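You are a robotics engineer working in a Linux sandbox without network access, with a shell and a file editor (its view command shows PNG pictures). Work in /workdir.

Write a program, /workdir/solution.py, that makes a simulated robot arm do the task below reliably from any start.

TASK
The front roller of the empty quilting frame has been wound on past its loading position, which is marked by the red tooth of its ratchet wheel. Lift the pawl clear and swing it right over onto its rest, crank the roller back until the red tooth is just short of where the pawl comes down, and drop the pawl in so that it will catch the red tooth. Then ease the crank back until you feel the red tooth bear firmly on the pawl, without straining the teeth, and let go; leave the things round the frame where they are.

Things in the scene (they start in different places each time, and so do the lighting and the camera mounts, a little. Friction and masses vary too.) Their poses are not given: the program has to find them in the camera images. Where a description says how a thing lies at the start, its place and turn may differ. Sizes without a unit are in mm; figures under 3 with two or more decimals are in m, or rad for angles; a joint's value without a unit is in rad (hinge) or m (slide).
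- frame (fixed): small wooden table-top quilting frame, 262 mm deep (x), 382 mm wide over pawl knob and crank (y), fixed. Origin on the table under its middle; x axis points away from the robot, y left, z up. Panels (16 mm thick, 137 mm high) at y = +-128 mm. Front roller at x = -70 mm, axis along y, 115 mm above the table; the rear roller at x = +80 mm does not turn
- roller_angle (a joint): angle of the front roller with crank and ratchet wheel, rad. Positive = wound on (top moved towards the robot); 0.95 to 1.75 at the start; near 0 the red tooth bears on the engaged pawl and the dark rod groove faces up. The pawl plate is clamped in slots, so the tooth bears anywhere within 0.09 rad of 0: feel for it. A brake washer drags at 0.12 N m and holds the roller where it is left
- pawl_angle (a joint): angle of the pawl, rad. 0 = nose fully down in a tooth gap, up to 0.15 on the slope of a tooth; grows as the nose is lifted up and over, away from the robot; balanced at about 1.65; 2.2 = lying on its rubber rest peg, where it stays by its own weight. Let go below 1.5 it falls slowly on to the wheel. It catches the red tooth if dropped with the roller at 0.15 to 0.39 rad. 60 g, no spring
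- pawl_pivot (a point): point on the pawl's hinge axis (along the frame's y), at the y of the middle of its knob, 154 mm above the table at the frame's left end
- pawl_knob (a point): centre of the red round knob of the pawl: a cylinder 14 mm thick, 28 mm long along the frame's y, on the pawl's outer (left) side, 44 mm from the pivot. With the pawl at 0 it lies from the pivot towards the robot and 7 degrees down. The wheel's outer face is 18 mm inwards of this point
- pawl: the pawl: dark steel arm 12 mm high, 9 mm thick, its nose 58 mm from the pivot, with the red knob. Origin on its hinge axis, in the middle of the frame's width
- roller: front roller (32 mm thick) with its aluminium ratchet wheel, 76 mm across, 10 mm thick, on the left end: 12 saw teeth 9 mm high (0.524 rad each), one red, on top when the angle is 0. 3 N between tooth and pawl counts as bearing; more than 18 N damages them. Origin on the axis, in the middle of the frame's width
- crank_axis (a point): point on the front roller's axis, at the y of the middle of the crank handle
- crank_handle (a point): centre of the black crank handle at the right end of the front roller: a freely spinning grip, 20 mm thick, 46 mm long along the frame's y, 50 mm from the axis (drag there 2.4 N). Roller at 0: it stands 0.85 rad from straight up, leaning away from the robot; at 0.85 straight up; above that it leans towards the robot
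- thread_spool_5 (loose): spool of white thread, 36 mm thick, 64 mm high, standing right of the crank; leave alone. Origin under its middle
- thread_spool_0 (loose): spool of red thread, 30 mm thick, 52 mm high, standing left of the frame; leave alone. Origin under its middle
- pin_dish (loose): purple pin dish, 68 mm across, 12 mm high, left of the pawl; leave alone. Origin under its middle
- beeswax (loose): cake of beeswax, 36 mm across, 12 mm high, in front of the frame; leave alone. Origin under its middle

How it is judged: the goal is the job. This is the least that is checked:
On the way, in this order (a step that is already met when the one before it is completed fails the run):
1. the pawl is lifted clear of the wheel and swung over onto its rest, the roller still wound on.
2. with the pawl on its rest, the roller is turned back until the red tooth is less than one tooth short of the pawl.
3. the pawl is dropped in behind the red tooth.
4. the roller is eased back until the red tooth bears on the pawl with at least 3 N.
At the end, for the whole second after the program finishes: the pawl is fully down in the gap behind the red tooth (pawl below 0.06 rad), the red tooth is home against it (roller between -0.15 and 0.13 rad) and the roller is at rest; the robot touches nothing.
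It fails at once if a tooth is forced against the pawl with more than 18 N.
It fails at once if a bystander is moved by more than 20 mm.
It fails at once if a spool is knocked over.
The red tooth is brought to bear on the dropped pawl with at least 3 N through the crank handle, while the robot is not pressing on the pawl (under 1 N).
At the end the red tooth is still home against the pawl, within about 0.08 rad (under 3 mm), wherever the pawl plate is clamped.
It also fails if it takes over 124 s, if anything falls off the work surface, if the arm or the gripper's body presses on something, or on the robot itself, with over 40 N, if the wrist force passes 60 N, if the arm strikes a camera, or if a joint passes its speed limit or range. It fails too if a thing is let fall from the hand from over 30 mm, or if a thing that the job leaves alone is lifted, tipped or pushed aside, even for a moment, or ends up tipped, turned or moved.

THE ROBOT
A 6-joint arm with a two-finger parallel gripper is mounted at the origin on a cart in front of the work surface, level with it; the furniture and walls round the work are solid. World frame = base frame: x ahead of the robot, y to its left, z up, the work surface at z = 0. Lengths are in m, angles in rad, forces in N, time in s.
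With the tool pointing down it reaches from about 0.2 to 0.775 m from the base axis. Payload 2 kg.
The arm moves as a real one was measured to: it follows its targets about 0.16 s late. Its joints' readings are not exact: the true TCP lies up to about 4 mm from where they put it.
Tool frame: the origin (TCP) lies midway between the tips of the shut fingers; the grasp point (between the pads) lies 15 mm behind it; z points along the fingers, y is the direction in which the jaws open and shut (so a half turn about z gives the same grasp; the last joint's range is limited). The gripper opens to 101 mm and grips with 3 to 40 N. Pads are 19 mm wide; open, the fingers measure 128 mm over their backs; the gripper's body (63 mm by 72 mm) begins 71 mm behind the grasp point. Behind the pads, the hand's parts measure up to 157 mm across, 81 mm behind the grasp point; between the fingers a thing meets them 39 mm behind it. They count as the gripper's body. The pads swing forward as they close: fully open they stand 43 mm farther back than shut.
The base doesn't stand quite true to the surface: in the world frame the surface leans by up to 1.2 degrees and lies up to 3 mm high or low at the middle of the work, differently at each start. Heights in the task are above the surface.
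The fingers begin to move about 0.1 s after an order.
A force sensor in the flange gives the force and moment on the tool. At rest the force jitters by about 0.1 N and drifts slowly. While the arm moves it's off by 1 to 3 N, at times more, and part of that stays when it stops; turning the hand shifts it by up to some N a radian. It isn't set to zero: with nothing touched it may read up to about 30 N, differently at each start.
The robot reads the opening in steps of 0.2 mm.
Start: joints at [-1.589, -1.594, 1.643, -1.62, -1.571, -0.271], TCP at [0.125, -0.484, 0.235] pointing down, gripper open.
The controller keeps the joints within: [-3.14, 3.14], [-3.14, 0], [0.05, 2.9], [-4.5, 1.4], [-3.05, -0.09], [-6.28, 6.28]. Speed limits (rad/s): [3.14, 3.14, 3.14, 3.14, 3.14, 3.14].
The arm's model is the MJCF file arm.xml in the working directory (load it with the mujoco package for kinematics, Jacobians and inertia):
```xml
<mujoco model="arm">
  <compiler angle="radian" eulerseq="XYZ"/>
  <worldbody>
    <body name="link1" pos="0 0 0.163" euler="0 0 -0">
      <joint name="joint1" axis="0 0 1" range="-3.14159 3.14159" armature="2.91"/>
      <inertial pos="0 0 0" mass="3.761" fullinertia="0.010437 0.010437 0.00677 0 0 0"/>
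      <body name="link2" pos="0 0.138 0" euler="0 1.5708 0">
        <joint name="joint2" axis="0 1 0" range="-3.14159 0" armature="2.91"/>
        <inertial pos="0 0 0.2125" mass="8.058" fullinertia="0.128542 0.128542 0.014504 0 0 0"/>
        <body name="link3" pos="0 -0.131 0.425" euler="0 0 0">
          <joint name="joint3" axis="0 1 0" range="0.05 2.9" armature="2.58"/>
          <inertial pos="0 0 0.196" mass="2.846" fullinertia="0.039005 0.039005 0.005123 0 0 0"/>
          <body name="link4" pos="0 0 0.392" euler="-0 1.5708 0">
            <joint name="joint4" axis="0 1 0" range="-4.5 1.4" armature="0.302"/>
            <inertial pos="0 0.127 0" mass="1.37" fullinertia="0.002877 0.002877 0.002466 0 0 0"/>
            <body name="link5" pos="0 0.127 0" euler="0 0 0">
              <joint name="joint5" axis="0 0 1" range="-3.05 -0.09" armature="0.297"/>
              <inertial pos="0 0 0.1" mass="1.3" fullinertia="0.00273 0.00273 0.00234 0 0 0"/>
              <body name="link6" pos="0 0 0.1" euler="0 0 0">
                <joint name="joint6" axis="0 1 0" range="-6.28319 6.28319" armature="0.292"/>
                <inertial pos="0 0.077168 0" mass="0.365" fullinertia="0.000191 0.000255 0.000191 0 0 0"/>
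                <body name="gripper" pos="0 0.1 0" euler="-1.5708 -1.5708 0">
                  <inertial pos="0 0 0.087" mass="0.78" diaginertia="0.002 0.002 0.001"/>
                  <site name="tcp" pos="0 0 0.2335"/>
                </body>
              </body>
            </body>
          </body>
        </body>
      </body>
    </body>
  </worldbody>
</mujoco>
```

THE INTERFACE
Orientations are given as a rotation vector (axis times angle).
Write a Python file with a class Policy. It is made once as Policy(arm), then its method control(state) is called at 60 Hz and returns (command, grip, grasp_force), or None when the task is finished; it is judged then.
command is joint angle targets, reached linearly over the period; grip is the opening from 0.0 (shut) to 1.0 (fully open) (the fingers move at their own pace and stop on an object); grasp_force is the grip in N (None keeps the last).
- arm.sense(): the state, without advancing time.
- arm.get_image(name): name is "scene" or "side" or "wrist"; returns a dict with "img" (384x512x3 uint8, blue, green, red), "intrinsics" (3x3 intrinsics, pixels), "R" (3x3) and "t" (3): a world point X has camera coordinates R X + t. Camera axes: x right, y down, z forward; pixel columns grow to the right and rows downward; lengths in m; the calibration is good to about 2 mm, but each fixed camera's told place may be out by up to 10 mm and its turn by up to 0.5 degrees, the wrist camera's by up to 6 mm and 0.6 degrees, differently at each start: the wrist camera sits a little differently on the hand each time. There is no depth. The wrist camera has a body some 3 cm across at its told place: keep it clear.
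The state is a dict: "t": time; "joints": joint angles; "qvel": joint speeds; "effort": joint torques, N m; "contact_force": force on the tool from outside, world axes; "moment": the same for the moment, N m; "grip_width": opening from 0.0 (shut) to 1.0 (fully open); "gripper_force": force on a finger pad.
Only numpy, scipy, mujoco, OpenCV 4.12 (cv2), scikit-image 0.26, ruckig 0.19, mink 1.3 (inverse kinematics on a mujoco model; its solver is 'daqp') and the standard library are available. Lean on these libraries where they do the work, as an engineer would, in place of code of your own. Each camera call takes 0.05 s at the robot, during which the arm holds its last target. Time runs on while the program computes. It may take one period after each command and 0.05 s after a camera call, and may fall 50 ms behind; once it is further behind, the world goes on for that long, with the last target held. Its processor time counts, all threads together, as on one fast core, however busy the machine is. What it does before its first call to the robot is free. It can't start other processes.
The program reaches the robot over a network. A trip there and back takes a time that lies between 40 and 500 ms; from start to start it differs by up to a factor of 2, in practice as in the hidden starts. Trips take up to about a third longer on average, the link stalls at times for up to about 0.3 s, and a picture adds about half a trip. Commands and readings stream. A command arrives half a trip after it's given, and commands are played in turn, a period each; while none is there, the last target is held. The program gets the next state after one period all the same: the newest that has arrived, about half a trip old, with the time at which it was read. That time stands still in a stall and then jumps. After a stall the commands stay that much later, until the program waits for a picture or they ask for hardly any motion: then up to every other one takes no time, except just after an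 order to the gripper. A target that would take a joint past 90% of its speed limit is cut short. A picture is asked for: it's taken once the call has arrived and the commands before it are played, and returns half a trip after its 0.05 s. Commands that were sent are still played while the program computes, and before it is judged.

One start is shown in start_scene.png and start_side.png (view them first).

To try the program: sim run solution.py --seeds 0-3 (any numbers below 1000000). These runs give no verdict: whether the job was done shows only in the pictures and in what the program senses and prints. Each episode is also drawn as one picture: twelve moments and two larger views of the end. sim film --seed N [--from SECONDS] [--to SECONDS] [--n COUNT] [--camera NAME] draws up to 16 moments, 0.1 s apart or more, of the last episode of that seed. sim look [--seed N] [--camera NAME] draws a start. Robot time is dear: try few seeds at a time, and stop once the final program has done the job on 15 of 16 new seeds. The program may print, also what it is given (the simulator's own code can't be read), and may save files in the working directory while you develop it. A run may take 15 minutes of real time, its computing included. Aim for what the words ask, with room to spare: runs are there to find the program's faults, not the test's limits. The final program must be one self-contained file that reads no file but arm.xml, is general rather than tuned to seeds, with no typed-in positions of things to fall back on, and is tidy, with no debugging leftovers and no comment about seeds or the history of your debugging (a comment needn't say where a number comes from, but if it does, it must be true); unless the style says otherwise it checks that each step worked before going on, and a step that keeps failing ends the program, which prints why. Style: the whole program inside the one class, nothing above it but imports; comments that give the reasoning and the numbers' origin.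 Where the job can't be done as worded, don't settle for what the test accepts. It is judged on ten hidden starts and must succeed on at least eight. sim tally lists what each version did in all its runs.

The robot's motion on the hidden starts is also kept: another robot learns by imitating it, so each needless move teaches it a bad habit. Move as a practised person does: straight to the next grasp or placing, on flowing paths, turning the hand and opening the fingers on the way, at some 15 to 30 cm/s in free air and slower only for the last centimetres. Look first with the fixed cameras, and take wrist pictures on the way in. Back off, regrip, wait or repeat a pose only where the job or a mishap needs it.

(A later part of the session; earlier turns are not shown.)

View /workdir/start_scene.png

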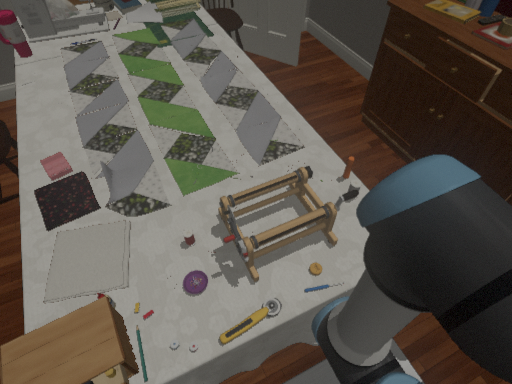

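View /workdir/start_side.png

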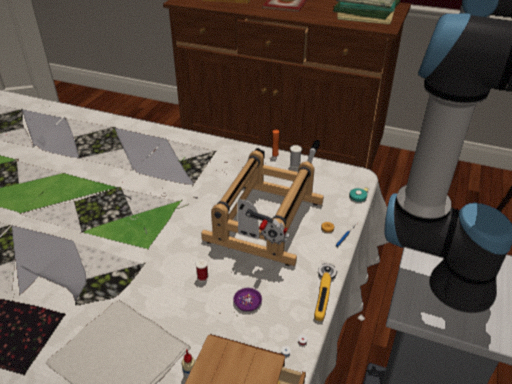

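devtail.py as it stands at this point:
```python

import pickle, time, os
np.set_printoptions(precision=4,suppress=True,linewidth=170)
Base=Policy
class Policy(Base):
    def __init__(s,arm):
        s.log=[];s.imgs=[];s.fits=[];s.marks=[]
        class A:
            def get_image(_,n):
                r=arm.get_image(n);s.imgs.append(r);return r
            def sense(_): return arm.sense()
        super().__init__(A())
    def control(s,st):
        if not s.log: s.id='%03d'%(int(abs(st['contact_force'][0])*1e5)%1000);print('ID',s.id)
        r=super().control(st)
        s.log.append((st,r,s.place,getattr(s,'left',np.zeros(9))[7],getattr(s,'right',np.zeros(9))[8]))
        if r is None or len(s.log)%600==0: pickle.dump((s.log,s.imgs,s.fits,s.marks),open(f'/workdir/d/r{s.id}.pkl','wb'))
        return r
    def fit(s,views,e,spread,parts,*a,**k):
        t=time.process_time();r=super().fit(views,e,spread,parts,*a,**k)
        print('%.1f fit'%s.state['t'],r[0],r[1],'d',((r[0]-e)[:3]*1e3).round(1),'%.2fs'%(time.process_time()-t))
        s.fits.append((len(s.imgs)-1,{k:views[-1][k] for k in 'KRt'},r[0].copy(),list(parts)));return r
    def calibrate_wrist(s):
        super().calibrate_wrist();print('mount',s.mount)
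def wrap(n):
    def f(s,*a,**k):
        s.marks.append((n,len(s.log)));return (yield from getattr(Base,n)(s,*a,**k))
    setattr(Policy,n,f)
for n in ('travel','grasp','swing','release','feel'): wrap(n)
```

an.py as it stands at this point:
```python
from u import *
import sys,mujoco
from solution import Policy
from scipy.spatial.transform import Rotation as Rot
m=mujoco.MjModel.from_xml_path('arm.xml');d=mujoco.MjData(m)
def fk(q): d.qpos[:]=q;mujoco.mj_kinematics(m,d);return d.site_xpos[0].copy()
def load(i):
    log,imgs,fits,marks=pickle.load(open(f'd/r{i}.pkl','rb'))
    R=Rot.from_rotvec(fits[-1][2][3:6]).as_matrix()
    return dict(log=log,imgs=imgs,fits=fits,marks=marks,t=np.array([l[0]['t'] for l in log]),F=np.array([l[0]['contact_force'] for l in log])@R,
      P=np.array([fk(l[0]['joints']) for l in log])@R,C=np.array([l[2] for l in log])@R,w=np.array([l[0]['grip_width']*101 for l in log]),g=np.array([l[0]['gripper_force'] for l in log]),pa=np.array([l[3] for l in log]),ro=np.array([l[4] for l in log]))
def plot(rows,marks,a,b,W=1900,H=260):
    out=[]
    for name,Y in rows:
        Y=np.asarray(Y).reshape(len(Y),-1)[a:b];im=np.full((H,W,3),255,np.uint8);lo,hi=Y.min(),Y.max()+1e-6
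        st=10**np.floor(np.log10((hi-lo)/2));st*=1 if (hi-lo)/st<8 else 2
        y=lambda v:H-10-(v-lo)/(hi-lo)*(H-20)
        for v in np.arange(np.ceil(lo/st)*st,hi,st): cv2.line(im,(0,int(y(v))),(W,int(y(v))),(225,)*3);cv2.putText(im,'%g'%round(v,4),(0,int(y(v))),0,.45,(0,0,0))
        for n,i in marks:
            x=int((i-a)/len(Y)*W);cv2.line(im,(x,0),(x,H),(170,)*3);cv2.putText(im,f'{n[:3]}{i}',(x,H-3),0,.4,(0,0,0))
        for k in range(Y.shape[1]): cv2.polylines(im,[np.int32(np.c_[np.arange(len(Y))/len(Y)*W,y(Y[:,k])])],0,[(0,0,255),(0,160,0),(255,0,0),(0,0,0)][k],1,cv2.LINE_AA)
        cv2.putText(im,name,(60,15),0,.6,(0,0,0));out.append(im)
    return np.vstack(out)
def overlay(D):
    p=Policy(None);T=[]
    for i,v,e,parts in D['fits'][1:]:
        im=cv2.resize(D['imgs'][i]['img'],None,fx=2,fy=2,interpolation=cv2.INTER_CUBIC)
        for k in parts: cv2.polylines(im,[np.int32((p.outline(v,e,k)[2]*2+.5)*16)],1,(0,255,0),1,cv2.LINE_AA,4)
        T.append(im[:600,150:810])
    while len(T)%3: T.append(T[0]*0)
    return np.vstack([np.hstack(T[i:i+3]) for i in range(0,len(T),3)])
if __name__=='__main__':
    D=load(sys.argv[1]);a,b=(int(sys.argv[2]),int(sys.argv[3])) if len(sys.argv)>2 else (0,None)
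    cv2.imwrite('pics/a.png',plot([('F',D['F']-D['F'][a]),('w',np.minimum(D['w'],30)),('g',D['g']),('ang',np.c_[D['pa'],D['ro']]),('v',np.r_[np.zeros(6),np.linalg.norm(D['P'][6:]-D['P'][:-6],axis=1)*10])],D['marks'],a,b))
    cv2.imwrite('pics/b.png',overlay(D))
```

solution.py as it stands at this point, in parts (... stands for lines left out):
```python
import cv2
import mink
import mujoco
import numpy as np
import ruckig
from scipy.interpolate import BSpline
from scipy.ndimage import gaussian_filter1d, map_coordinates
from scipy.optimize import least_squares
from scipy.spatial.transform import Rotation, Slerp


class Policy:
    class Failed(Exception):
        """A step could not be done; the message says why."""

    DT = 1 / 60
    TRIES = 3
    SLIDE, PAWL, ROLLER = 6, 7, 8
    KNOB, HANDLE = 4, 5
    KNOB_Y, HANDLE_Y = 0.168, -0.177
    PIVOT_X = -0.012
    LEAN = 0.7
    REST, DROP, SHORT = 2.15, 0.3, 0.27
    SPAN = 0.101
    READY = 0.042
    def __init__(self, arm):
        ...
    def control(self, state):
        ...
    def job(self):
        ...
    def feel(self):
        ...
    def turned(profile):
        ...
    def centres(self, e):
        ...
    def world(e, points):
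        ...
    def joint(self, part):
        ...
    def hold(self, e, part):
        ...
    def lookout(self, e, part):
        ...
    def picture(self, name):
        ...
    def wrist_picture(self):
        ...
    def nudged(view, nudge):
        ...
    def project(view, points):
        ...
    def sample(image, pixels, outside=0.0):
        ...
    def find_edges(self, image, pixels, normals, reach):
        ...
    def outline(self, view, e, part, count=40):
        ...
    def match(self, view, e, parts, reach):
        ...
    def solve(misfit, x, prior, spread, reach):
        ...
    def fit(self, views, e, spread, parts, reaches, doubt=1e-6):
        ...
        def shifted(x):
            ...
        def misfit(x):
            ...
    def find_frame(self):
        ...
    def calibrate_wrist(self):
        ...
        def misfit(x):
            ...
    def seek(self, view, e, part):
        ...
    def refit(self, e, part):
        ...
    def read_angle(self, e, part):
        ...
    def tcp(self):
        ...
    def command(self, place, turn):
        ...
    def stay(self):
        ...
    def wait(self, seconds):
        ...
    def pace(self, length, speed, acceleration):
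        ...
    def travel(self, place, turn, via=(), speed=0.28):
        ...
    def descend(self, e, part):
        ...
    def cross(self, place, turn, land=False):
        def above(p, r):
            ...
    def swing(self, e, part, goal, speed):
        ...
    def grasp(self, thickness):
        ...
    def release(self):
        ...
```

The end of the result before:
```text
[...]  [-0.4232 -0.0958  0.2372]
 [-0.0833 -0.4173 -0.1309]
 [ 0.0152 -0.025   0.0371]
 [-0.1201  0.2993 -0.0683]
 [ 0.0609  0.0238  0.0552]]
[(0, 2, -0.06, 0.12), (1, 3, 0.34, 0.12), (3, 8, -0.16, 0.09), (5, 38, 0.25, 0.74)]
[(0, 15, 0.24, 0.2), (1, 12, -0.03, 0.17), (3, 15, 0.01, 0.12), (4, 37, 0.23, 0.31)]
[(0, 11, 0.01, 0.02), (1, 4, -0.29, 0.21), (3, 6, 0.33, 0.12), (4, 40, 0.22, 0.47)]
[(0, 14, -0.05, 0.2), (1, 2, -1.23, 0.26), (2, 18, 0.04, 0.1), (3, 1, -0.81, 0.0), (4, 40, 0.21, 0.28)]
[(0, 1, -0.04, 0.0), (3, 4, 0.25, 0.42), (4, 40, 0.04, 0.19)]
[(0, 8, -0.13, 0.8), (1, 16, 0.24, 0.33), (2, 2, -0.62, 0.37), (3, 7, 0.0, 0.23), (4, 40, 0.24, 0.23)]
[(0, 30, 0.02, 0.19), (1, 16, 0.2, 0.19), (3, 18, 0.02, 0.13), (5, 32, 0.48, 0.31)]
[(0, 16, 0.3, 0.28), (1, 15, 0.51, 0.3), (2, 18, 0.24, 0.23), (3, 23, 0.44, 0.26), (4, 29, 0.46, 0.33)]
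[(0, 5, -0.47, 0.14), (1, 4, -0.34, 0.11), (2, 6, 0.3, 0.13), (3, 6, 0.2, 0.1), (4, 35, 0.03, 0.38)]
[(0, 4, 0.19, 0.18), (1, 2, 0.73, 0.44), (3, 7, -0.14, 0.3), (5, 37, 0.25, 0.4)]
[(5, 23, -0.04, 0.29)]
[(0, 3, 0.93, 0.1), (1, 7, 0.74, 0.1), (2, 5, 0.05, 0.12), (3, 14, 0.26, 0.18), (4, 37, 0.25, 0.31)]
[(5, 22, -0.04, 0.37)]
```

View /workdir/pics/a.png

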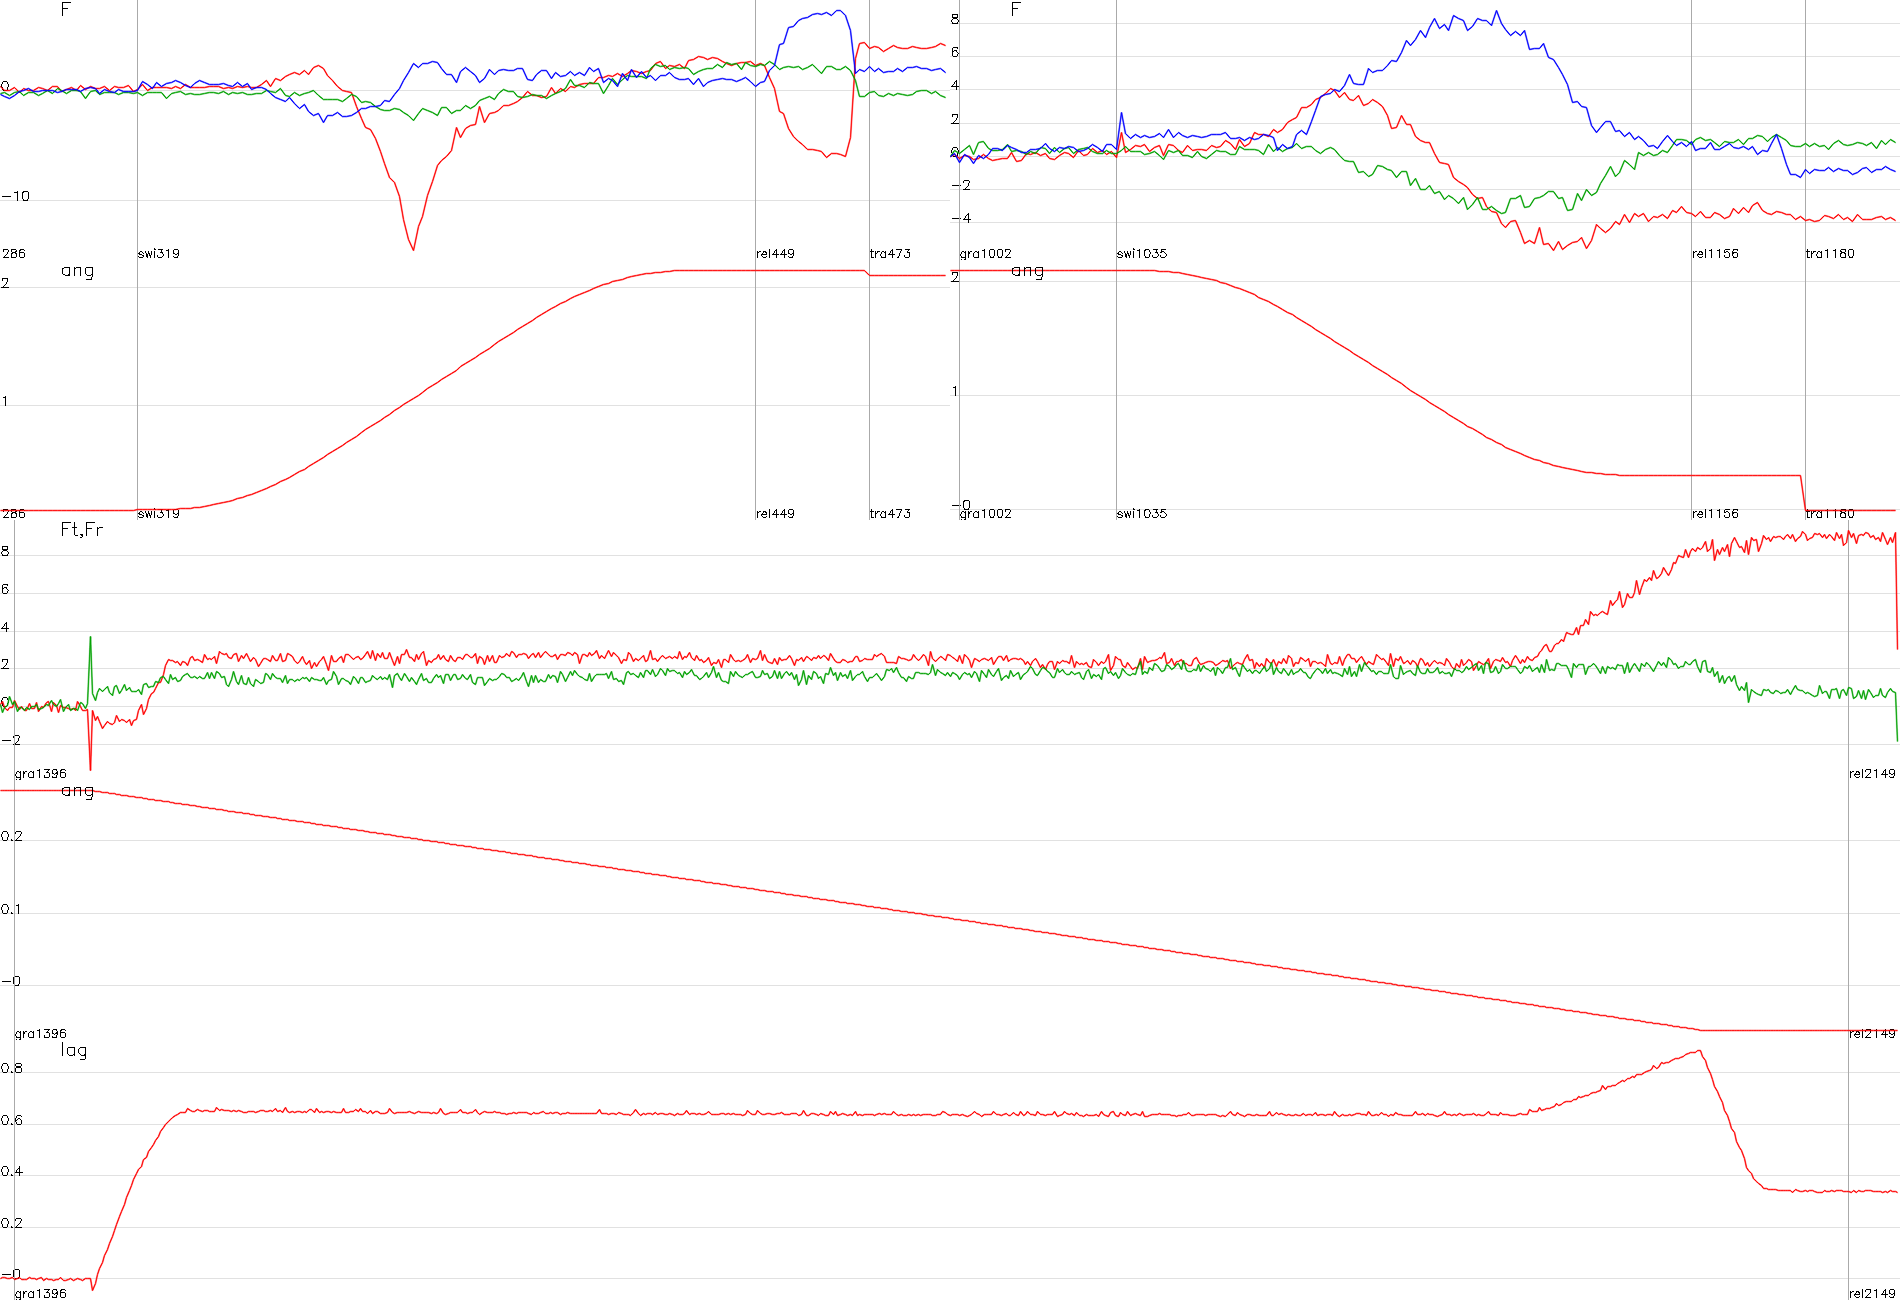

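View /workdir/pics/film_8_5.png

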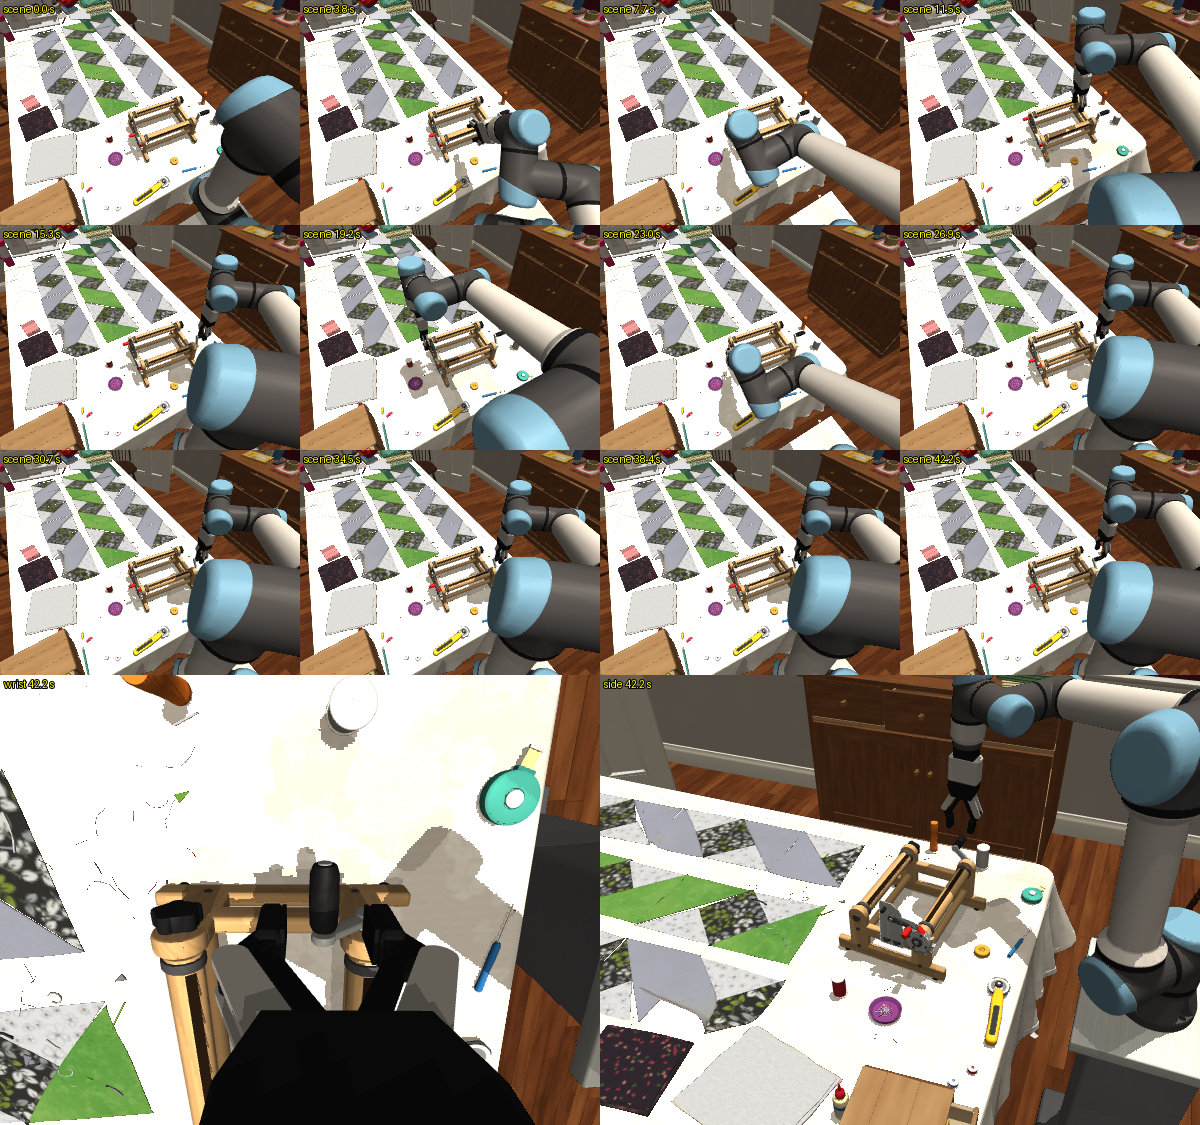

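```bash
cd /workdir; cat > solution.py <<'E'
import cv2
import mink
import mujoco
import numpy as np
import ruckig
from scipy.interpolate import BPoly
from scipy.ndimage import gaussian_filter1d, map_coordinates
from scipy.optimize import least_squares
from scipy.spatial.transform import Rotation, Slerp


class Policy:
    """Lets the front roller of a quilting frame back until its red tooth bears on the pawl.

    The frame is found by fitting the outlines of its round parts to the pictures: first in
    the fixed cameras, then in the wrist camera on the way in to each end. Pawl and crank are
    swung along their known arcs, and only the last few millimetres of the crank are felt for.

    The job is a generator that yields one command per period. An estimate `e` of the frame
    is [x, y, z, rotation vector (3), x of the pawl's pivot, pawl angle, roller angle].
    """

    class Failed(Exception):
        """A step could not be done; the message says why."""

    DT = 1 / 60
    TRIES = 3

    PIVOT, PAWL, ROLLER = 6, 7, 8           # places in an estimate
    WOOD, KNOB, HANDLE = [0, 1, 2, 3], 4, 5  # places in self.parts

    SPAN = 0.101     # the gripper's full opening
    READY = 0.042    # opening between grasps: 11 mm to spare on each side of the handle
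    SQUEEZE = 5.0    # N; light, because the knob has to turn between the pads

    # Pawl angles at which it is let go. Each is short of its stop (2.2 on the rest, up to 0.15
    # on the wheel) by more than the error of the arc, so that the hand does not force it; it
    # settles the last 4 to 15 mm by its own weight.
    NEAR_REST, NEAR_WHEEL = 2.1, 0.35
    SHORT = 0.27     # roller angle for the drop: the middle of the 0.15 to 0.39 that catches
    CRANK = 0.05     # radius of the crank

    # ------------------------------------------------------------------ interface

    def __init__(self, arm):
        self.arm = arm
        model = mujoco.MjModel.from_xml_path("arm.xml")
        self.commanded, self.measured = mink.Configuration(model), mink.Configuration(model)
        self.task = mink.FrameTask("tcp", "site", position_cost=1.0, orientation_cost=0.3)
        self.limits = [mink.ConfigurationLimit(model)]
        self.opening = self.SPAN

        # Colour and shape of the parts that are fitted. Sizes are the task's, except for the
        # stretchers under the rollers, the bare length of the rods and the bevels of knob and
        # handle, which were measured in wrist pictures.
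        roller = self.turned([(-0.1, 0.016), (0.1, 0.016)])
        stretcher = self.turned([(-0.1, 0.009), (0.1, 0.009)])
        knob = self.turned([(-0.014, 0.005), (-0.012, 0.007), (0.012, 0.007), (0.014, 0.005)])
        handle = self.turned([(-0.023, 0.007), (-0.016, 0.01), (0.016, 0.01), (0.023, 0.007)])
        self.parts = [("wood", roller), ("wood", roller), ("wood", stretcher),
                      ("wood", stretcher), ("red", knob), ("black", handle)]
        self.steps = self.job()

    def control(self, state):
        self.state = state
        try:
            return next(self.steps, None)
        except self.Failed as why:
            print("Stopped:", why)
            return None

    # ------------------------------------------------------------------ the job

    def job(self):
        self.commanded.update(self.state["joints"])
        self.place, self.turn = self.tcp(self.commanded)
        left = self.insist(self.find_frame, "the fixed cameras do not show the frame")
        self.mount = self.insist(self.find_mount, "the wrist camera does not show the fingers")
        self.opening = self.READY

        # The joints' errors differ from one end of the frame to the other, so each end gets
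        # its own estimate, as the hand sees it there.
        yield from self.travel(*self.lookout(left, self.KNOB))
        yield from self.look_and_descend(left, self.KNOB)
        yield from self.operate(left, self.KNOB, self.NEAR_REST, (1.95, 2.4),
                                "the pawl does not lie on its rest")

        right = left.copy()
        yield from self.cross(*self.lookout(right, self.HANDLE), land=False)
        yield from self.look_and_descend(right, self.HANDLE)
        yield from self.operate(right, self.HANDLE, self.SHORT, (0.19, 0.35),
                                "the red tooth is not just short of the pawl")

        # By now the pawl has settled on its rest, even if the picture caught it on the way.
        left[self.PAWL] = max(left[self.PAWL], 2.2)
        yield from self.cross(*self.hold(left, self.KNOB))
        yield from self.operate(left, self.KNOB, self.NEAR_WHEEL, (-0.2, 0.3),
                                "the pawl does not drop on to the wheel")

        yield from self.cross(*self.hold(right, self.HANDLE))
        yield from self.operate(right, self.HANDLE, None, (-0.15, 0.15),
                                "the red tooth does not come to bear on the pawl")
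        yield from self.travel(self.place - self.turn.apply([0, 0, 0.05]), self.turn)
        print(f"Done: the red tooth bears on the pawl, roller at {right[self.ROLLER]:.2f} rad.")

    def operate(self, e, part, goal, window, complaint):
        """With the open fingers round knob or handle: grip it, swing it to the angle `goal`
        (None: until the tooth is felt), let go, and see that its angle lies in `window`."""
        for attempt in range(self.TRIES):
            if attempt:
                yield from self.cross(*self.lookout(e, part), land=False)
                yield from self.look_and_descend(e, part)
            worked, unloaded = yield from self.grasp(part)
            if worked and goal is None:
                worked = yield from self.feel(e, unloaded)
            elif worked:
                yield from self.swing(e, part, goal)
            yield from self.release()
            e[:] = self.insist(lambda: self.refit(e, part, first=False), complaint)
            if worked and window[0] < e[self.joint(part)] < window[1]:
                return
        raise self.Failed(complaint)

    def look_and_descend(self, e, part):
        # The arm follows 0.16 s late, and should stand still for its picture.
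        yield from self.wait(0.15)
        e[:] = self.insist(lambda: self.refit(e, part, first=True),
                           "the wrist camera does not show the knob or handle to be gripped")
        place, turn = self.hold(e, part)
        yield from self.travel(place, turn, [place - turn.apply([0, 0, d]) for d in (0.07, 0.04)], 0.2)

    def feel(self, e, unloaded):
        """Ease the crank back until the tooth bears firmly; returns whether it did.

        Force on the handle beyond the brake's drag arrives at the tooth about 1.6 times as
        large (50 mm crank, tooth met at some 32 mm), so 4.5 to 6 N here are 7 to 10 N there,
        well between the 3 N that count and the 18 N that harm. Readings are up to a second
        old, so the target is never put farther ahead of the place of the latest reading than
        would make 6 N if the tooth began just there. Delay then slows the crank but cannot
        make it overshoot.
        """
        firm, most = 4.5, 6.0
        stiffness = 3500.0   # N/m at the handle with the tooth bearing, measured with this grip
        free = 0.15          # the tooth bears below 0.09; the rest allows for errors of sight
        drag, dragging, recent = 2.4, [], []
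        start, speed = e[self.ROLLER], 0.0
        for _ in range(round(25 / self.DT)):
            lean = 0.85 - e[self.ROLLER]
            back = Rotation.from_rotvec(e[3:6]).apply([np.cos(lean), 0, -np.sin(lean)])
            self.measured.update(self.state["joints"])
            reached = e[self.ROLLER] + (self.place - self.tcp(self.measured)[0]) @ back / self.CRANK
            recent.append((reached, (unloaded - self.state["contact_force"]) @ back))
            reached, push = np.mean(recent[-5:], axis=0)

            # Reading the drag on the free stretch takes out the sensor's error in motion too.
            if free < reached < start - 0.03:
                dragging.append(push)
                drag = np.clip(np.median(dragging), 1.0, 4.0)
            if push - drag > firm:
                yield from self.wait(0.2)
                return reached < free
            if reached < -0.2:
                yield from self.release()
                raise self.Failed("the red tooth has passed the pawl without being caught")

            limit = min(free, reached - (most - max(push - drag, 0)) / stiffness / self.CRANK)
            speed = min(speed + 0.6 * self.DT, np.clip(6 * (e[self.ROLLER] - limit), 0, 0.2))
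            e[self.ROLLER] -= speed * self.DT
            yield self.command(*self.hold(e, self.HANDLE))
        return False

    def insist(self, look, complaint):
        """The result of `look`, which takes fresh pictures and gives None if they won't do."""
        for _ in range(self.TRIES):
            result = look()
            if result is not None:
                return result
        raise self.Failed(complaint)

    # ------------------------------------------------------------------ geometry

    @staticmethod
    def turned(profile):
        """Points on a body turned about y, from its profile of (y, radius)."""
        angles = np.linspace(0, 2 * np.pi, 32, endpoint=False)
        return np.array([(r * np.cos(a), y, r * np.sin(a)) for y, r in profile for a in angles])

    def centres(self, e):
        """Centres of self.parts in the frame's own axes. The stretchers' height and the y of
        knob and handle were measured in wrist pictures; the rest is the task's."""
        pawl, crank = e[self.PAWL] - np.radians(7), 0.85 - e[self.ROLLER]
        return np.array([
            (-0.07, 0, 0.115), (0.08, 0, 0.115), (-0.07, 0, 0.043), (0.08, 0, 0.043),
            (e[self.PIVOT] - 0.044 * np.cos(pawl), 0.168, 0.154 + 0.044 * np.sin(pawl)),
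            (-0.07 + self.CRANK * np.sin(crank), -0.177, 0.115 + self.CRANK * np.cos(crank))])

    @staticmethod
    def world(e, points):
        return points @ cv2.Rodrigues(e[3:6])[0].T + e[:3]

    def joint(self, part):
        return self.PAWL if part == self.KNOB else self.ROLLER

    def upright(self, e, lean=0.0):
        """The hand's turn when it points down at the frame with its jaws across the rollers
        and its camera on the right, as at the start; `lean` tips it towards the robot."""
        down = Rotation.from_matrix([[0, -1, 0], [-1, 0, 0], [0, 0, -1]])
        return Rotation.from_rotvec(e[3:6]) * Rotation.from_rotvec([0, -lean, 0]) * down

    def hold(self, e, part):
        """Place and turn of the TCP that put knob or handle between the pads."""
        lean, depth = 0.0, 0.015
        if part == self.KNOB:
            # The knob does not spin, so it rolls on the pads, and jams against its pivot if
            # they stand across the pawl's length. The hand therefore leans while the pawl is
            # low, and there draws back by what the knob rolls along the lower pad: its 7 mm
            # radius times its turn against the hand.
            lean = 0.7 * (1 - e[self.PAWL] / 2.2)
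            depth += 0.007 * (1 - 0.7 / 2.2) * max(0.8 - e[self.PAWL], 0)
        point = self.centres(e)[part]
        point[1] += np.copysign(0.002, point[1])   # a little outwards, clear of wheel and crank
        turn = self.upright(e, lean)
        return self.world(e, point) + turn.apply([0, 0, depth]), turn

    def lookout(self, e, part):
        """A pose on the way in from which the wrist camera sees the part and both rollers."""
        if part == self.HANDLE:
            return self.world(e, np.array([-0.07, -0.12, 0.235])), self.upright(e)
        return self.world(e, self.centres(e)[part] + [-0.04, -0.025, 0.075]), self.upright(e, 0.35)

    # ------------------------------------------------------------------ seeing

    def picture(self, name):
        """A camera's calibration and one map per colour, high where a pixel has that colour.
        The maps are ratios, so that lighting and shadows change them little. A roller's dark
        groove counts as wood."""
        shot = self.arm.get_image(name)
        blue, green, red = cv2.split(shot["img"].astype(np.float32))
        groove = np.clip(1 - red / 50, 0, 1)
        return {"K": np.array(shot["intrinsics"]), "R": np.array(shot["R"]), "t": np.array(shot["t"]),
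                "wood": np.clip(2.5 * (red - blue) / (red + blue + 20) + groove, 0, 1),
                "red": np.clip(1.2 * (red - np.maximum(green, blue)) / (red + 20), 0, 1),
                "black": -np.log(red + 20)}

    def wrist_picture(self):
        """A wrist picture with the camera's mount corrected and the hand itself blanked out."""
        view = self.nudged(self.picture("wrist"), self.mount)
        # Corners of one side of the hand at the READY opening, matched to wrist pictures.
        finger = np.array([(0.011, 0.02, -0.003), (-0.01, 0.02, -0.003), (0.011, 0.034, -0.003),
                           (0.018, 0.05, -0.036), (0.018, 0.05, -0.1), (0.01, -0.003, -0.066)])
        body = np.array([(x, y, z) for x, z in ((0.033, -0.086), (0, -0.13)) for y in (-0.05, 0.05)])
        for corners in finger, finger * [1, -1, 1], body:
            pixels = self.project(view, self.place + self.turn.apply(corners))
            for colour in "wood", "black":
                cv2.fillConvexPoly(view[colour], cv2.convexHull(np.int32(pixels.round())), np.nan)
        return view

    @staticmethod
    def nudged(view, nudge):
        """The view with its camera shifted by nudge[:3] and turned by nudge[3:]."""
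        turn = cv2.Rodrigues(nudge[3:])[0]
        return {**view, "R": turn @ view["R"], "t": turn @ (view["t"] + nudge[:3])}

    @staticmethod
    def project(view, points):
        p = (points @ view["R"].T + view["t"]) @ view["K"].T
        return p[..., :2] / p[..., 2:]

    @staticmethod
    def sample(image, pixels, outside=0.0):
        return map_coordinates(image, [pixels[..., 1], pixels[..., 0]], order=1, cval=outside)

    def find_frame(self):
        """The frame as the fixed cameras see it. Each red spot that both show at the knob's
        height is tried with each turn of the frame; the best has wood along both rollers and
        none beside them."""
        side, scene = views = self.picture("side"), self.picture("scene")
        soft_wood = [cv2.GaussianBlur(view["wood"], (0, 0), 2) for view in views]
        red_nearby = cv2.dilate(scene["red"], np.ones((21, 21), np.uint8))
        # The pivot's x in mid slot was measured in wrist pictures; the angles are mid range.
        unplaced = np.r_[np.zeros(6), -0.011, 0.075, 1.35]
        knob = self.centres(unplaced)[self.KNOB]
        rollers = np.array([(x, y, 0.115) for x in (-0.07, 0.08) for y in np.linspace(-0.1, 0.1, 9)])
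        beside = np.vstack([rollers + [0.035, 0, 0], rollers - [0.035, 0, 0]])
        eye = -side["R"].T @ side["t"]
        _, _, stats, spots = cv2.connectedComponentsWithStats(np.uint8(side["red"] > 0.6))
        area = stats[:, cv2.CC_STAT_AREA]   # the knob covers some 70 pixels
        best, guess = 0.0, None
        for spot in spots[(area > 25) & (area < 300)]:
            ray = side["R"].T @ np.linalg.solve(side["K"], [*spot, 1])
            point = eye + ray * (knob[2] - eye[2]) / ray[2]
            if self.sample(red_nearby, self.project(scene, point[None]))[0] < 0.5:
                continue
            for yaw in np.arange(-0.8, 0.8, 0.02):
                e = unplaced.copy()
                e[5] = yaw
                e[:3] = point - self.world(e, knob)
                score = sum(sign * self.sample(wood, self.project(view, self.world(e, points))).mean()
                            for view, wood in zip(views, soft_wood)
                            for sign, points in ((1, rollers), (-1, beside)))
                if score > best:
                    best, guess = score, e
        if guess is None:
            return None
        spread = [0.02, 0.02, 0.003, 0.008, 0.008, 0.1, 0.002, 0.05, 0]
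        e, seen = self.fit(views, guess, spread, self.WOOD + [self.KNOB], (8, 6, 4, 3, 2), doubt=0.007)
        return e if seen[self.KNOB] >= 30 and seen[self.WOOD].sum() >= 150 else None

    def find_mount(self):
        """How the wrist camera really sits (it may be 6 mm and 0.6 degrees out), from where it
        sees the tips of the fully open fingers. What it sees is then placed against the pads."""
        view = self.picture("wrist")
        # The tips stand 101 mm apart and 43 mm behind the TCP, and are 19 mm wide. Of each,
        # the edge of the pad and the edge on the camera's side stand out against the room.
        tips = [(x, side * 0.0505, -0.043) for side in (-1, 1) for x in np.linspace(-0.007, 0.007, 10)]
        tips += [(0.0095, side * y, -0.043) for side in (-1, 1) for y in np.linspace(0.0555, 0.0595, 10)]
        normals = np.repeat([(1.0, 0.0), (-1.0, 0.0), (0.0, -1.0), (0.0, -1.0)], 10, axis=0)
        points = self.place + self.turn.apply(tips)

        shifts = np.mgrid[-20:21, -20:21].reshape(2, -1).T
        tried = self.project(view, points) + shifts[:, None]
        contrast = self.sample(view["black"], tried - 3 * normals) - self.sample(view["black"], tried + 3 * normals)
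        shift = shifts[np.clip(contrast, -0.6, 0.6).sum(axis=1).argmax()]
        depth = (points @ view["R"].T + view["t"])[:, 2].mean()
        mount = np.r_[shift * depth / view["K"][0, 0], np.zeros(4)]

        def misfit(nudge):
            return ((self.project(self.nudged(view, nudge), points) - edges) * normals).sum(axis=1)[found]

        for reach in 7, 4, 2:
            pixels = self.project(self.nudged(view, mount), points)
            edges, found = self.find_edges(view["black"], pixels, normals, reach)
            mount = self.solve(misfit, mount, np.zeros(6), np.repeat([0.003, 0.005], 3), reach)
        per_edge = found.reshape(4, -1).sum(axis=1)
        return mount if min(per_edge[0], per_edge[1], per_edge[2:].sum()) >= 3 else None

    def refit(self, e, part, first):
        """The estimate brought up to date by a wrist picture of knob or handle: from the
        lookout (`first`), or after letting go, when the frame is already well known."""
        view = self.wrist_picture()
        parts = self.WOOD + [part]
        if first:
            spread = [0.01, 0.01, 0.006, 0.008, 0.008, 0.02, 0.002, 0.05, 0.3]
            reaches = (16, 10, 5, 3, 2)
        else:
            spread = [0.001, 0.001, 0.001, 0.002, 0.002, 0.002, 0.0005, 0.3, 0.3]
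            reaches = (5, 3, 2)
        # Seen from above, a low pawl's angle hardly moves the knob, so a search would only
        # spoil what the fixed cameras or the last picture found.
        if not (first and part == self.KNOB):
            e = self.seek(view, e, part)
        e, seen = self.fit([view], e, spread, parts, reaches)
        return e if seen[part] >= 10 and (not first or seen[self.WOOD].sum() >= 20) else None

    def seek(self, view, e, part):
        """The estimate with the angle, out of the joint's whole travel, at which the part's
        colour is strongest inside its outline and weakest just beside it."""
        colour, points = self.parts[part]
        trials = np.tile(e, (80, 1))
        trials[:, self.joint(part)] = np.linspace(*((0, 2.3) if part == self.KNOB else (-0.3, 1.9)), 80)
        centres = self.world(e, np.array([self.centres(trial)[part] for trial in trials]))
        along = np.outer(np.linspace(-0.008, 0.008, 5), Rotation.from_rotvec(e[3:6]).apply([0, 1, 0]))
        radius = view["R"][0] * points[:, 0].max()
        scores = sum(weight * self.sample(view[colour], self.project(view, centres[:, None] + along + k * radius),
                                          np.nan).mean(axis=1)
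                     for weight, k in ((1, -0.7), (1, 0), (1, 0.7), (-1, -1.3), (-1, 1.3)))
        return e if np.isnan(scores).all() else trials[np.nanargmax(scores)]

    def fit(self, views, e, spread, parts, reaches, doubt=0.0):
        """Pull the parts' outlines on to the edges in the views, looking `reaches` pixels far
        in turn. `spread` is how far e may be out, `doubt` how far a camera's told place may.
        Returns the new estimate and, per part, how many edge points agree with it."""
        x = prior = np.r_[e, np.zeros(3 * len(views))]
        spread = np.r_[spread, np.full(3 * len(views), doubt)]

        def shifted(x):
            return [{**view, "t": view["t"] + shift} for view, shift in zip(views, x[9:].reshape(-1, 3))]

        def misfit(x):
            centres = self.centres(x)
            return np.concatenate([
                ((self.project(view, self.world(x, spots + centres[ids])) - edges) * normals).sum(axis=1)
                for view, (ids, spots, normals, edges) in zip(shifted(x), matches)])

        for reach in reaches:
            matches = [self.match(view, x, parts, reach) for view in shifted(x)]
            x = self.solve(misfit, x, prior, spread, reach)
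        ids = np.concatenate([match[0] for match in matches])
        return x[:9], np.bincount(ids[np.abs(misfit(x)) < 1.5], minlength=len(self.parts))

    @staticmethod
    def solve(misfit, x, prior, spread, reach):
        """One round of least squares from x. An edge point is trusted to 1.5 pixels, and the
        less the farther out it lies, since it may then belong to something else."""
        weight = 1 / (1.5 * np.hypot(1, 2 * misfit(x) / reach))
        result = least_squares(lambda s: np.r_[weight * misfit(prior + s * spread), s],
                               (x - prior) / np.maximum(spread, 1e-9), method="lm", xtol=1e-3, ftol=1e-3)
        return prior + result.x * spread

    def match(self, view, e, parts, reach):
        """Points of the parts' outlines for which an edge is found: for each its part, its
        place on the part, the outline's normal and the edge's pixel."""
        outlines = {part: self.outline(view, e, part) for part in parts}
        matches = []
        for part, (spots, normals, _) in outlines.items():
            colour = self.parts[part][0]
            pixels = self.project(view, self.world(e, spots + self.centres(e)[part]))
            edges, found = self.find_edges(view[colour], pixels, normals, reach)
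            if colour == "wood":
                # A rod has no edge at its ends, nor where it overlaps another part.
                found &= np.abs(spots[:, 1]) < 0.099
                for other in set(parts) - {part}:
                    found &= [cv2.pointPolygonTest(outlines[other][2], tuple(p), True) < -2 for p in pixels]
            matches.append((np.full(found.sum(), part), spots[found], normals[found], edges[found]))
        return [np.concatenate(column) for column in zip(*matches)]

    def outline(self, view, e, part):
        """Evenly spaced points on a part's outline, their outward normals in the picture, and
        the outline as a polygon."""
        colour, points = self.parts[part]
        count = 80 if colour == "wood" else 40
        pixels = self.project(view, self.world(e, points + self.centres(e)[part]))
        ring = cv2.convexHull(np.float32(pixels), returnPoints=False).ravel()
        ring = np.r_[ring, ring[0]]
        sides = np.diff(pixels[ring], axis=0)
        lengths = np.linalg.norm(sides, axis=1)
        run = np.r_[0, np.cumsum(lengths)]
        at = (np.arange(count) + 0.5) / count * run[-1]
        side = np.searchsorted(run, at) - 1
        spots = np.column_stack([np.interp(at, run, axis) for axis in points[ring].T])
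        return spots, sides[side, ::-1] * [1, -1] / lengths[side, None], np.float32(pixels[ring])

    def find_edges(self, image, pixels, normals, reach):
        """Where the image falls most steeply along each normal, within `reach` pixels, and
        whether that is a clear edge. Steps are a quarter pixel, so 8 of them make 2 pixels."""
        shifts = np.arange(-reach - 2, reach + 2.1, 0.25)
        lines = self.sample(image, pixels[:, None] + shifts[:, None] * normals[:, None], np.nan)
        slope = np.nan_to_num(gaussian_filter1d(lines, 3, axis=1, order=1))[:, 8:-8]
        best = slope.argmin(axis=1)
        rows = np.arange(len(best))
        found = (lines[rows, best] - lines[rows, best + 16] > 0.35) & ~np.isnan(lines).any(axis=1)
        found &= (best > 0) & (best < slope.shape[1] - 1)
        return pixels + shifts[best + 8, None] * normals, found

    # ------------------------------------------------------------------ moving

    @staticmethod
    def tcp(configuration):
        pose = configuration.get_transform_frame_to_world("tcp", "site")
        return pose.translation(), Rotation.from_matrix(pose.rotation().as_matrix())

    def command(self, place, turn):
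        """The command for a TCP pose near the last; two steps of the solver are then enough."""
        self.place, self.turn = place, turn
        self.task.set_target(mink.SE3.from_rotation_and_translation(mink.SO3.from_matrix(turn.as_matrix()), place))
        for _ in range(2):
            step = mink.solve_ik(self.commanded, [self.task], 1.0, "daqp", 1e-8, limits=self.limits)
            self.commanded.integrate_inplace(step, 1.0)
        return self.stay()

    def stay(self):
        return self.commanded.q.copy(), self.opening / self.SPAN, self.SQUEEZE

    def wait(self, seconds):
        for _ in range(round(seconds / self.DT)):
            yield self.stay()

    def pace(self, length, speed, acceleration):
        """The distance covered after each period of a smooth move from rest to rest."""
        request, plan = ruckig.InputParameter(1), ruckig.Trajectory(1)
        request.target_position = [length]
        request.max_velocity, request.max_acceleration = [speed], [acceleration]
        request.max_jerk = [4 * acceleration]
        ruckig.Ruckig(1).calculate(request, plan)
        times = np.arange(self.DT, plan.duration + self.DT, self.DT)
        return [plan.at_time(min(t, plan.duration))[0][0] for t in times]

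    def travel(self, place, turn, via=(), speed=0.28):
        """Move along the Bezier curve with the control points `via`, turning on the way."""
        curve = BPoly(np.array([self.place, *via, place])[:, None], [0, 1])
        grid = np.linspace(0, 1, 400)
        run = np.r_[0, np.cumsum(np.linalg.norm(np.diff(curve(grid), axis=0), axis=1))]
        turns = Slerp([0, 1], Rotation.concatenate([self.turn, turn]))
        for s in self.pace(run[-1], speed, 0.6):
            share = np.clip(s / run[-1], 0, 1)
            yield self.command(curve(np.interp(s, run, grid)), turns(share * share * (3 - 2 * share)))

    def cross(self, place, turn, land=True):
        """Leave along the fingers, arch over the frame, and, if `land`, come down along them.
        Control points 0.265 high take the fingertips past the raised pawl, whose nose stands
        0.21 high and 10 mm inwards of them, with over a centimetre to spare."""
        def above(p, r):
            up = r.apply([0, 0, -1])
            return p + up * (0.265 - p[2]) / up[2]

        first, last = above(self.place, self.turn), above(place, turn) if land else place
        yield from self.travel(place, turn, [first, first, last, last])

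    def swing(self, e, part, goal):
        """Carry knob or handle along its arc to the angle `goal`, at some 8 cm/s."""
        joint = self.joint(part)
        start = e[joint]
        for s in self.pace(abs(goal - start), 1.7, 3.5):
            e[joint] = start + np.copysign(s, goal - start)
            yield self.command(*self.hold(e, part))
        # With the fingers' own 0.1 s, this lets the lagging arm arrive before they open.
        yield from self.wait(0.1)

    def grasp(self, part):
        """Shut the fingers. Returns whether they hold something as thick as the part, and what
        the force sensor read just before they touched it."""
        thickness = 2 * self.parts[part][1][:, 0].max()
        self.opening = 0.0
        forces, widths = [self.state["contact_force"]], []
        for _ in range(round(3 / self.DT)):
            yield self.stay()
            width = self.state["grip_width"] * self.SPAN
            if width > thickness + 0.008:
                forces.append(self.state["contact_force"])
            elif width < thickness - 0.004 or self.state["gripper_force"] > self.SQUEEZE / 2:
                break
        return abs(width - thickness) < 0.004, np.mean(forces[-6:], axis=0)

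    def release(self):
        # The fingers start 0.1 s late and need about 0.25 s to open this far.
        self.opening = self.READY
        yield from self.wait(0.4)
E
sed -i 's/forces, widths = \[self.state\["contact_force"\]\], \[\]/forces = [self.state["contact_force"]]/' solution.py
python - <<'E'
s=open('devtail.py').read()
s=s.replace("getattr(s,'left',np.zeros(9))[7],getattr(s,'right',np.zeros(9))[8]","s.ang[0],s.ang[1]").replace("s.log=[];","s.ang=[0,0];s.log=[];")
s=s.replace("""    def calibrate_wrist(s):
        super().calibrate_wrist();print('mount',s.mount)
""","""    def find_mount(s):
        r=super().find_mount();print('mount',r);return r
    def hold(s,e,part):
        s.ang[part-4]=e[3+part];return super().hold(e,part)
""")
open('devtail.py','w').write(s)
E
cat > kin.py <<'E'
from an import *
import itertools
g=pickle.load(open('d/g0.pkl','rb'))
def seg(a,b,c,e):
    u=np.linspace(0,1,15)[:,None];return np.linalg.norm((a+(b-a)*u)[:,None]-(c+(e-c)*u)[None],axis=2).min()
for x,y,yaw in itertools.product((.53,.62),(-.09,.05),(-.38,.38)):
    class P(Policy):
        def find_frame(s): return np.r_[x,y,0,0,0,yaw,-.011,.05,1.75]
        def find_mount(s): return np.zeros(6)
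        def refit(s,e,part,first):
            e=e.copy()
            if e[7]==.35:e[7]=.07
            return e
        def grasp(s,p): return True,0;yield
        def feel(s,e,u): e[8]=0;return True;yield
    p=P(None);Q=[]
    while (r:=p.control(g['st'])) is not None: Q.append(r[0])
    Q=np.array(Q);cl=[]
    for q in Q[::5]:
        tcp=fk(q);X=d.xpos;R2=d.xmat[2].reshape(3,3)
        ua=(X[2],X[2]+R2@[0,0,.425]);cl.append([seg(*ua,X[5],X[6]),seg(*ua,X[6],tcp),seg(X[3],X[4],X[7],tcp),X[4][2]])
    print(x,y,yaw,'v',abs(np.diff(Q,axis=0)).max(0).round(4)*60,'q3',Q[:,2].min().round(2),Q[:,2].max().round(2),'q5',Q[:,4].min().round(2),Q[:,4].max().round(2),np.min(cl,0).round(2),len(Q)/60)
# mask check
D=load('162');T=[]
for i in(4,6):
    class A:
        def get_image(s,n): return D['imgs'][i]
    p=Policy(A());p.mount=np.array([ 0.0001,-0.0026,0.0005,0.0011,0.0003,0.0019]);k=[m[1] for m in D['marks'] if m[0]=='release'][(i-4)//2]
    p.commanded.update(D['log'][k][1][0]);p.place,p.turn=p.tcp(p.commanded);v=p.wrist_picture()
    im=D['imgs'][i]['img'].copy();im[np.isnan(v['wood']),1]|=128;T.append(cv2.resize(im,None,fx=2,fy=2))
cv2.imwrite('pics/a.png',np.hstack(T))
E
python kin.py | grep -v Done
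```

View /workdir/pics/a.png

```text
Stopped: the pawl does not drop on to the wheel
0.53 -0.09 -0.38 v [1.008 0.48  0.816 1.896 0.45  1.326] q3 1.39 2.3 q5 -1.85 -1.43 [0.29 0.33 0.17 0.34] 23.266666666666666
Stopped: the pawl does not drop on to the wheel
0.53 -0.09 0.38 v [0.906 0.582 0.99  1.014 0.888 0.918] q3 1.38 2.6 q5 -1.57 -0.97 [0.2  0.27 0.19 0.36] 22.85
Stopped: the pawl does not drop on to the wheel
0.53 0.05 -0.38 v [1.116 0.594 0.684 1.632 0.678 1.41 ] q3 1.3 2.15 q5 -2.04 -1.45 [0.33 0.3  0.16 0.35] 23.7
Stopped: the pawl does not drop on to the wheel
0.53 0.05 0.38 v [1.188 0.558 1.05  1.734 0.414 1.176] q3 1.5 2.6 q5 -1.57 -1.28 [0.2  0.24 0.19 0.34] 23.3
Stopped: the pawl does not drop on to the wheel
0.62 -0.09 -0.38 v [0.822 0.48  0.804 1.842 0.42  1.158] q3 1.08 2.08 q5 -1.85 -1.45 [0.34 0.37 0.17 0.34] 23.45
Stopped: the pawl does not drop on to the wheel
0.62 -0.09 0.38 v [0.768 0.51  1.026 1.5   0.732 0.762] q3 1.09 2.46 q5 -1.57 -1.06 [0.25 0.34 0.19 0.35] 23.016666666666666
Stopped: the pawl does not drop on to the wheel
0.62 0.05 -0.38 v [0.912 0.552 0.756 1.632 0.618 1.212] q3 0.98 2.06 q5 -2.0 -1.47 [0.35 0.34 0.16 0.34] 23.85
Stopped: the pawl does not drop on to the wheel
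0.62 0.05 0.38 v [0.876 0.516 1.014 1.896 0.372 0.858] q3 1.22 2.42 q5 -1.57 -1.29 [0.26 0.3  0.19 0.34] 23.45
```

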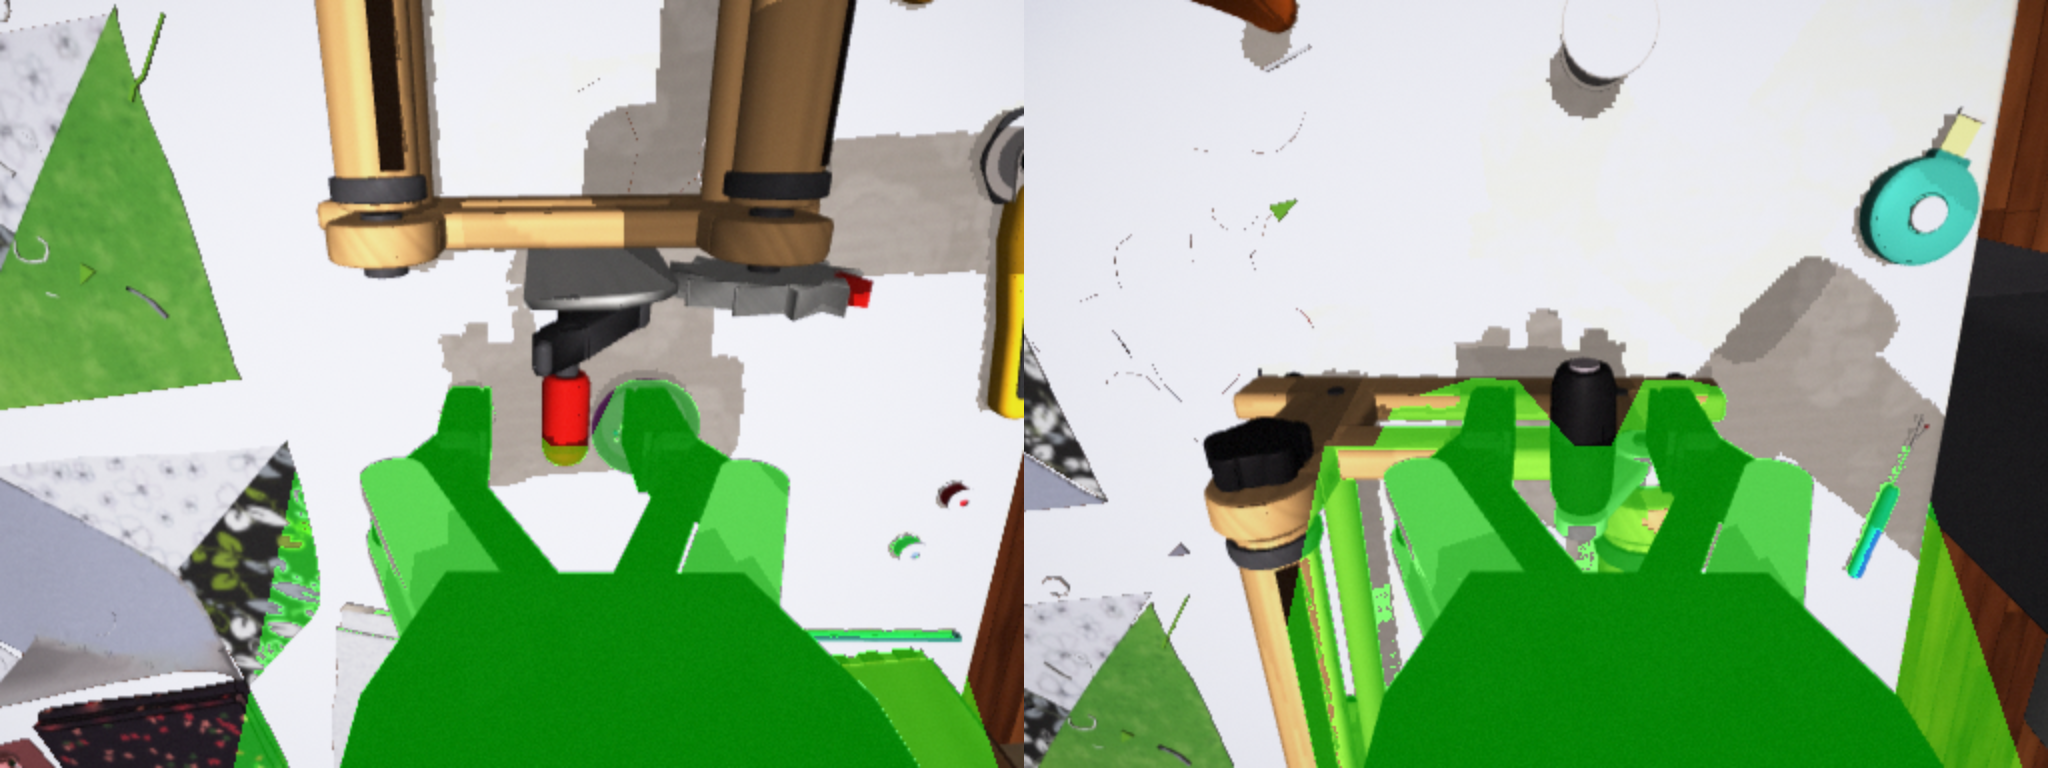

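```bash
cd /workdir; python - <<'E'
from an import *
D=load('162')
class A:
    def get_image(s,n): return D['imgs'][4]
p=Policy(A());p.mount=np.array([ 0.0001,-0.0026,0.0005,0.0011,0.0003,0.0019]);k=[m[1] for m in D['marks'] if m[0]=='release'][0]
p.commanded.update(D['log'][k][1][0]);p.place,p.turn=p.tcp(p.commanded);v=p.wrist_picture();v['intrinsics']=v['K']
for pts,x in (([(558,573),(619,573)],.0),([(492,486),(650,492)],-.0095),([(492,386),(623,386),(445,386),(668,386)],.0095),([(362,462),(790,466)],.015),([(370,560),(790,600),(345,767),(900,767)],.015)):
  for u in pts:
    o,d_=ray(v,np.array(u)/2-.25);o=p.turn.inv().apply(o-p.place);d_=p.turn.inv().apply(d_);print(u,o+d_*(x-o[0])/d_[0])
E
```

```text
(558, 573) [ 0.     -0.0045 -0.0791]
(619, 573) [ 0.      0.0079 -0.079 ]
(492, 486) [-0.0095 -0.0197 -0.032 ]
(650, 492) [-0.0095  0.0243 -0.0349]
(492, 386) [ 0.0095 -0.0204 -0.0047]
(623, 386) [ 0.0095  0.0206 -0.0044]
(445, 386) [ 0.0095 -0.0351 -0.0048]
(668, 386) [ 0.0095  0.0347 -0.0043]
(362, 462) [ 0.015  -0.0472 -0.0607]
(790, 466) [ 0.015   0.0472 -0.062 ]
(370, 560) [ 0.015  -0.0381 -0.0935]
(790, 600) [ 0.015   0.0298 -0.1027]
(345, 767) [ 0.015  -0.033  -0.1295]
(900, 767) [ 0.015   0.0311 -0.1293]
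```

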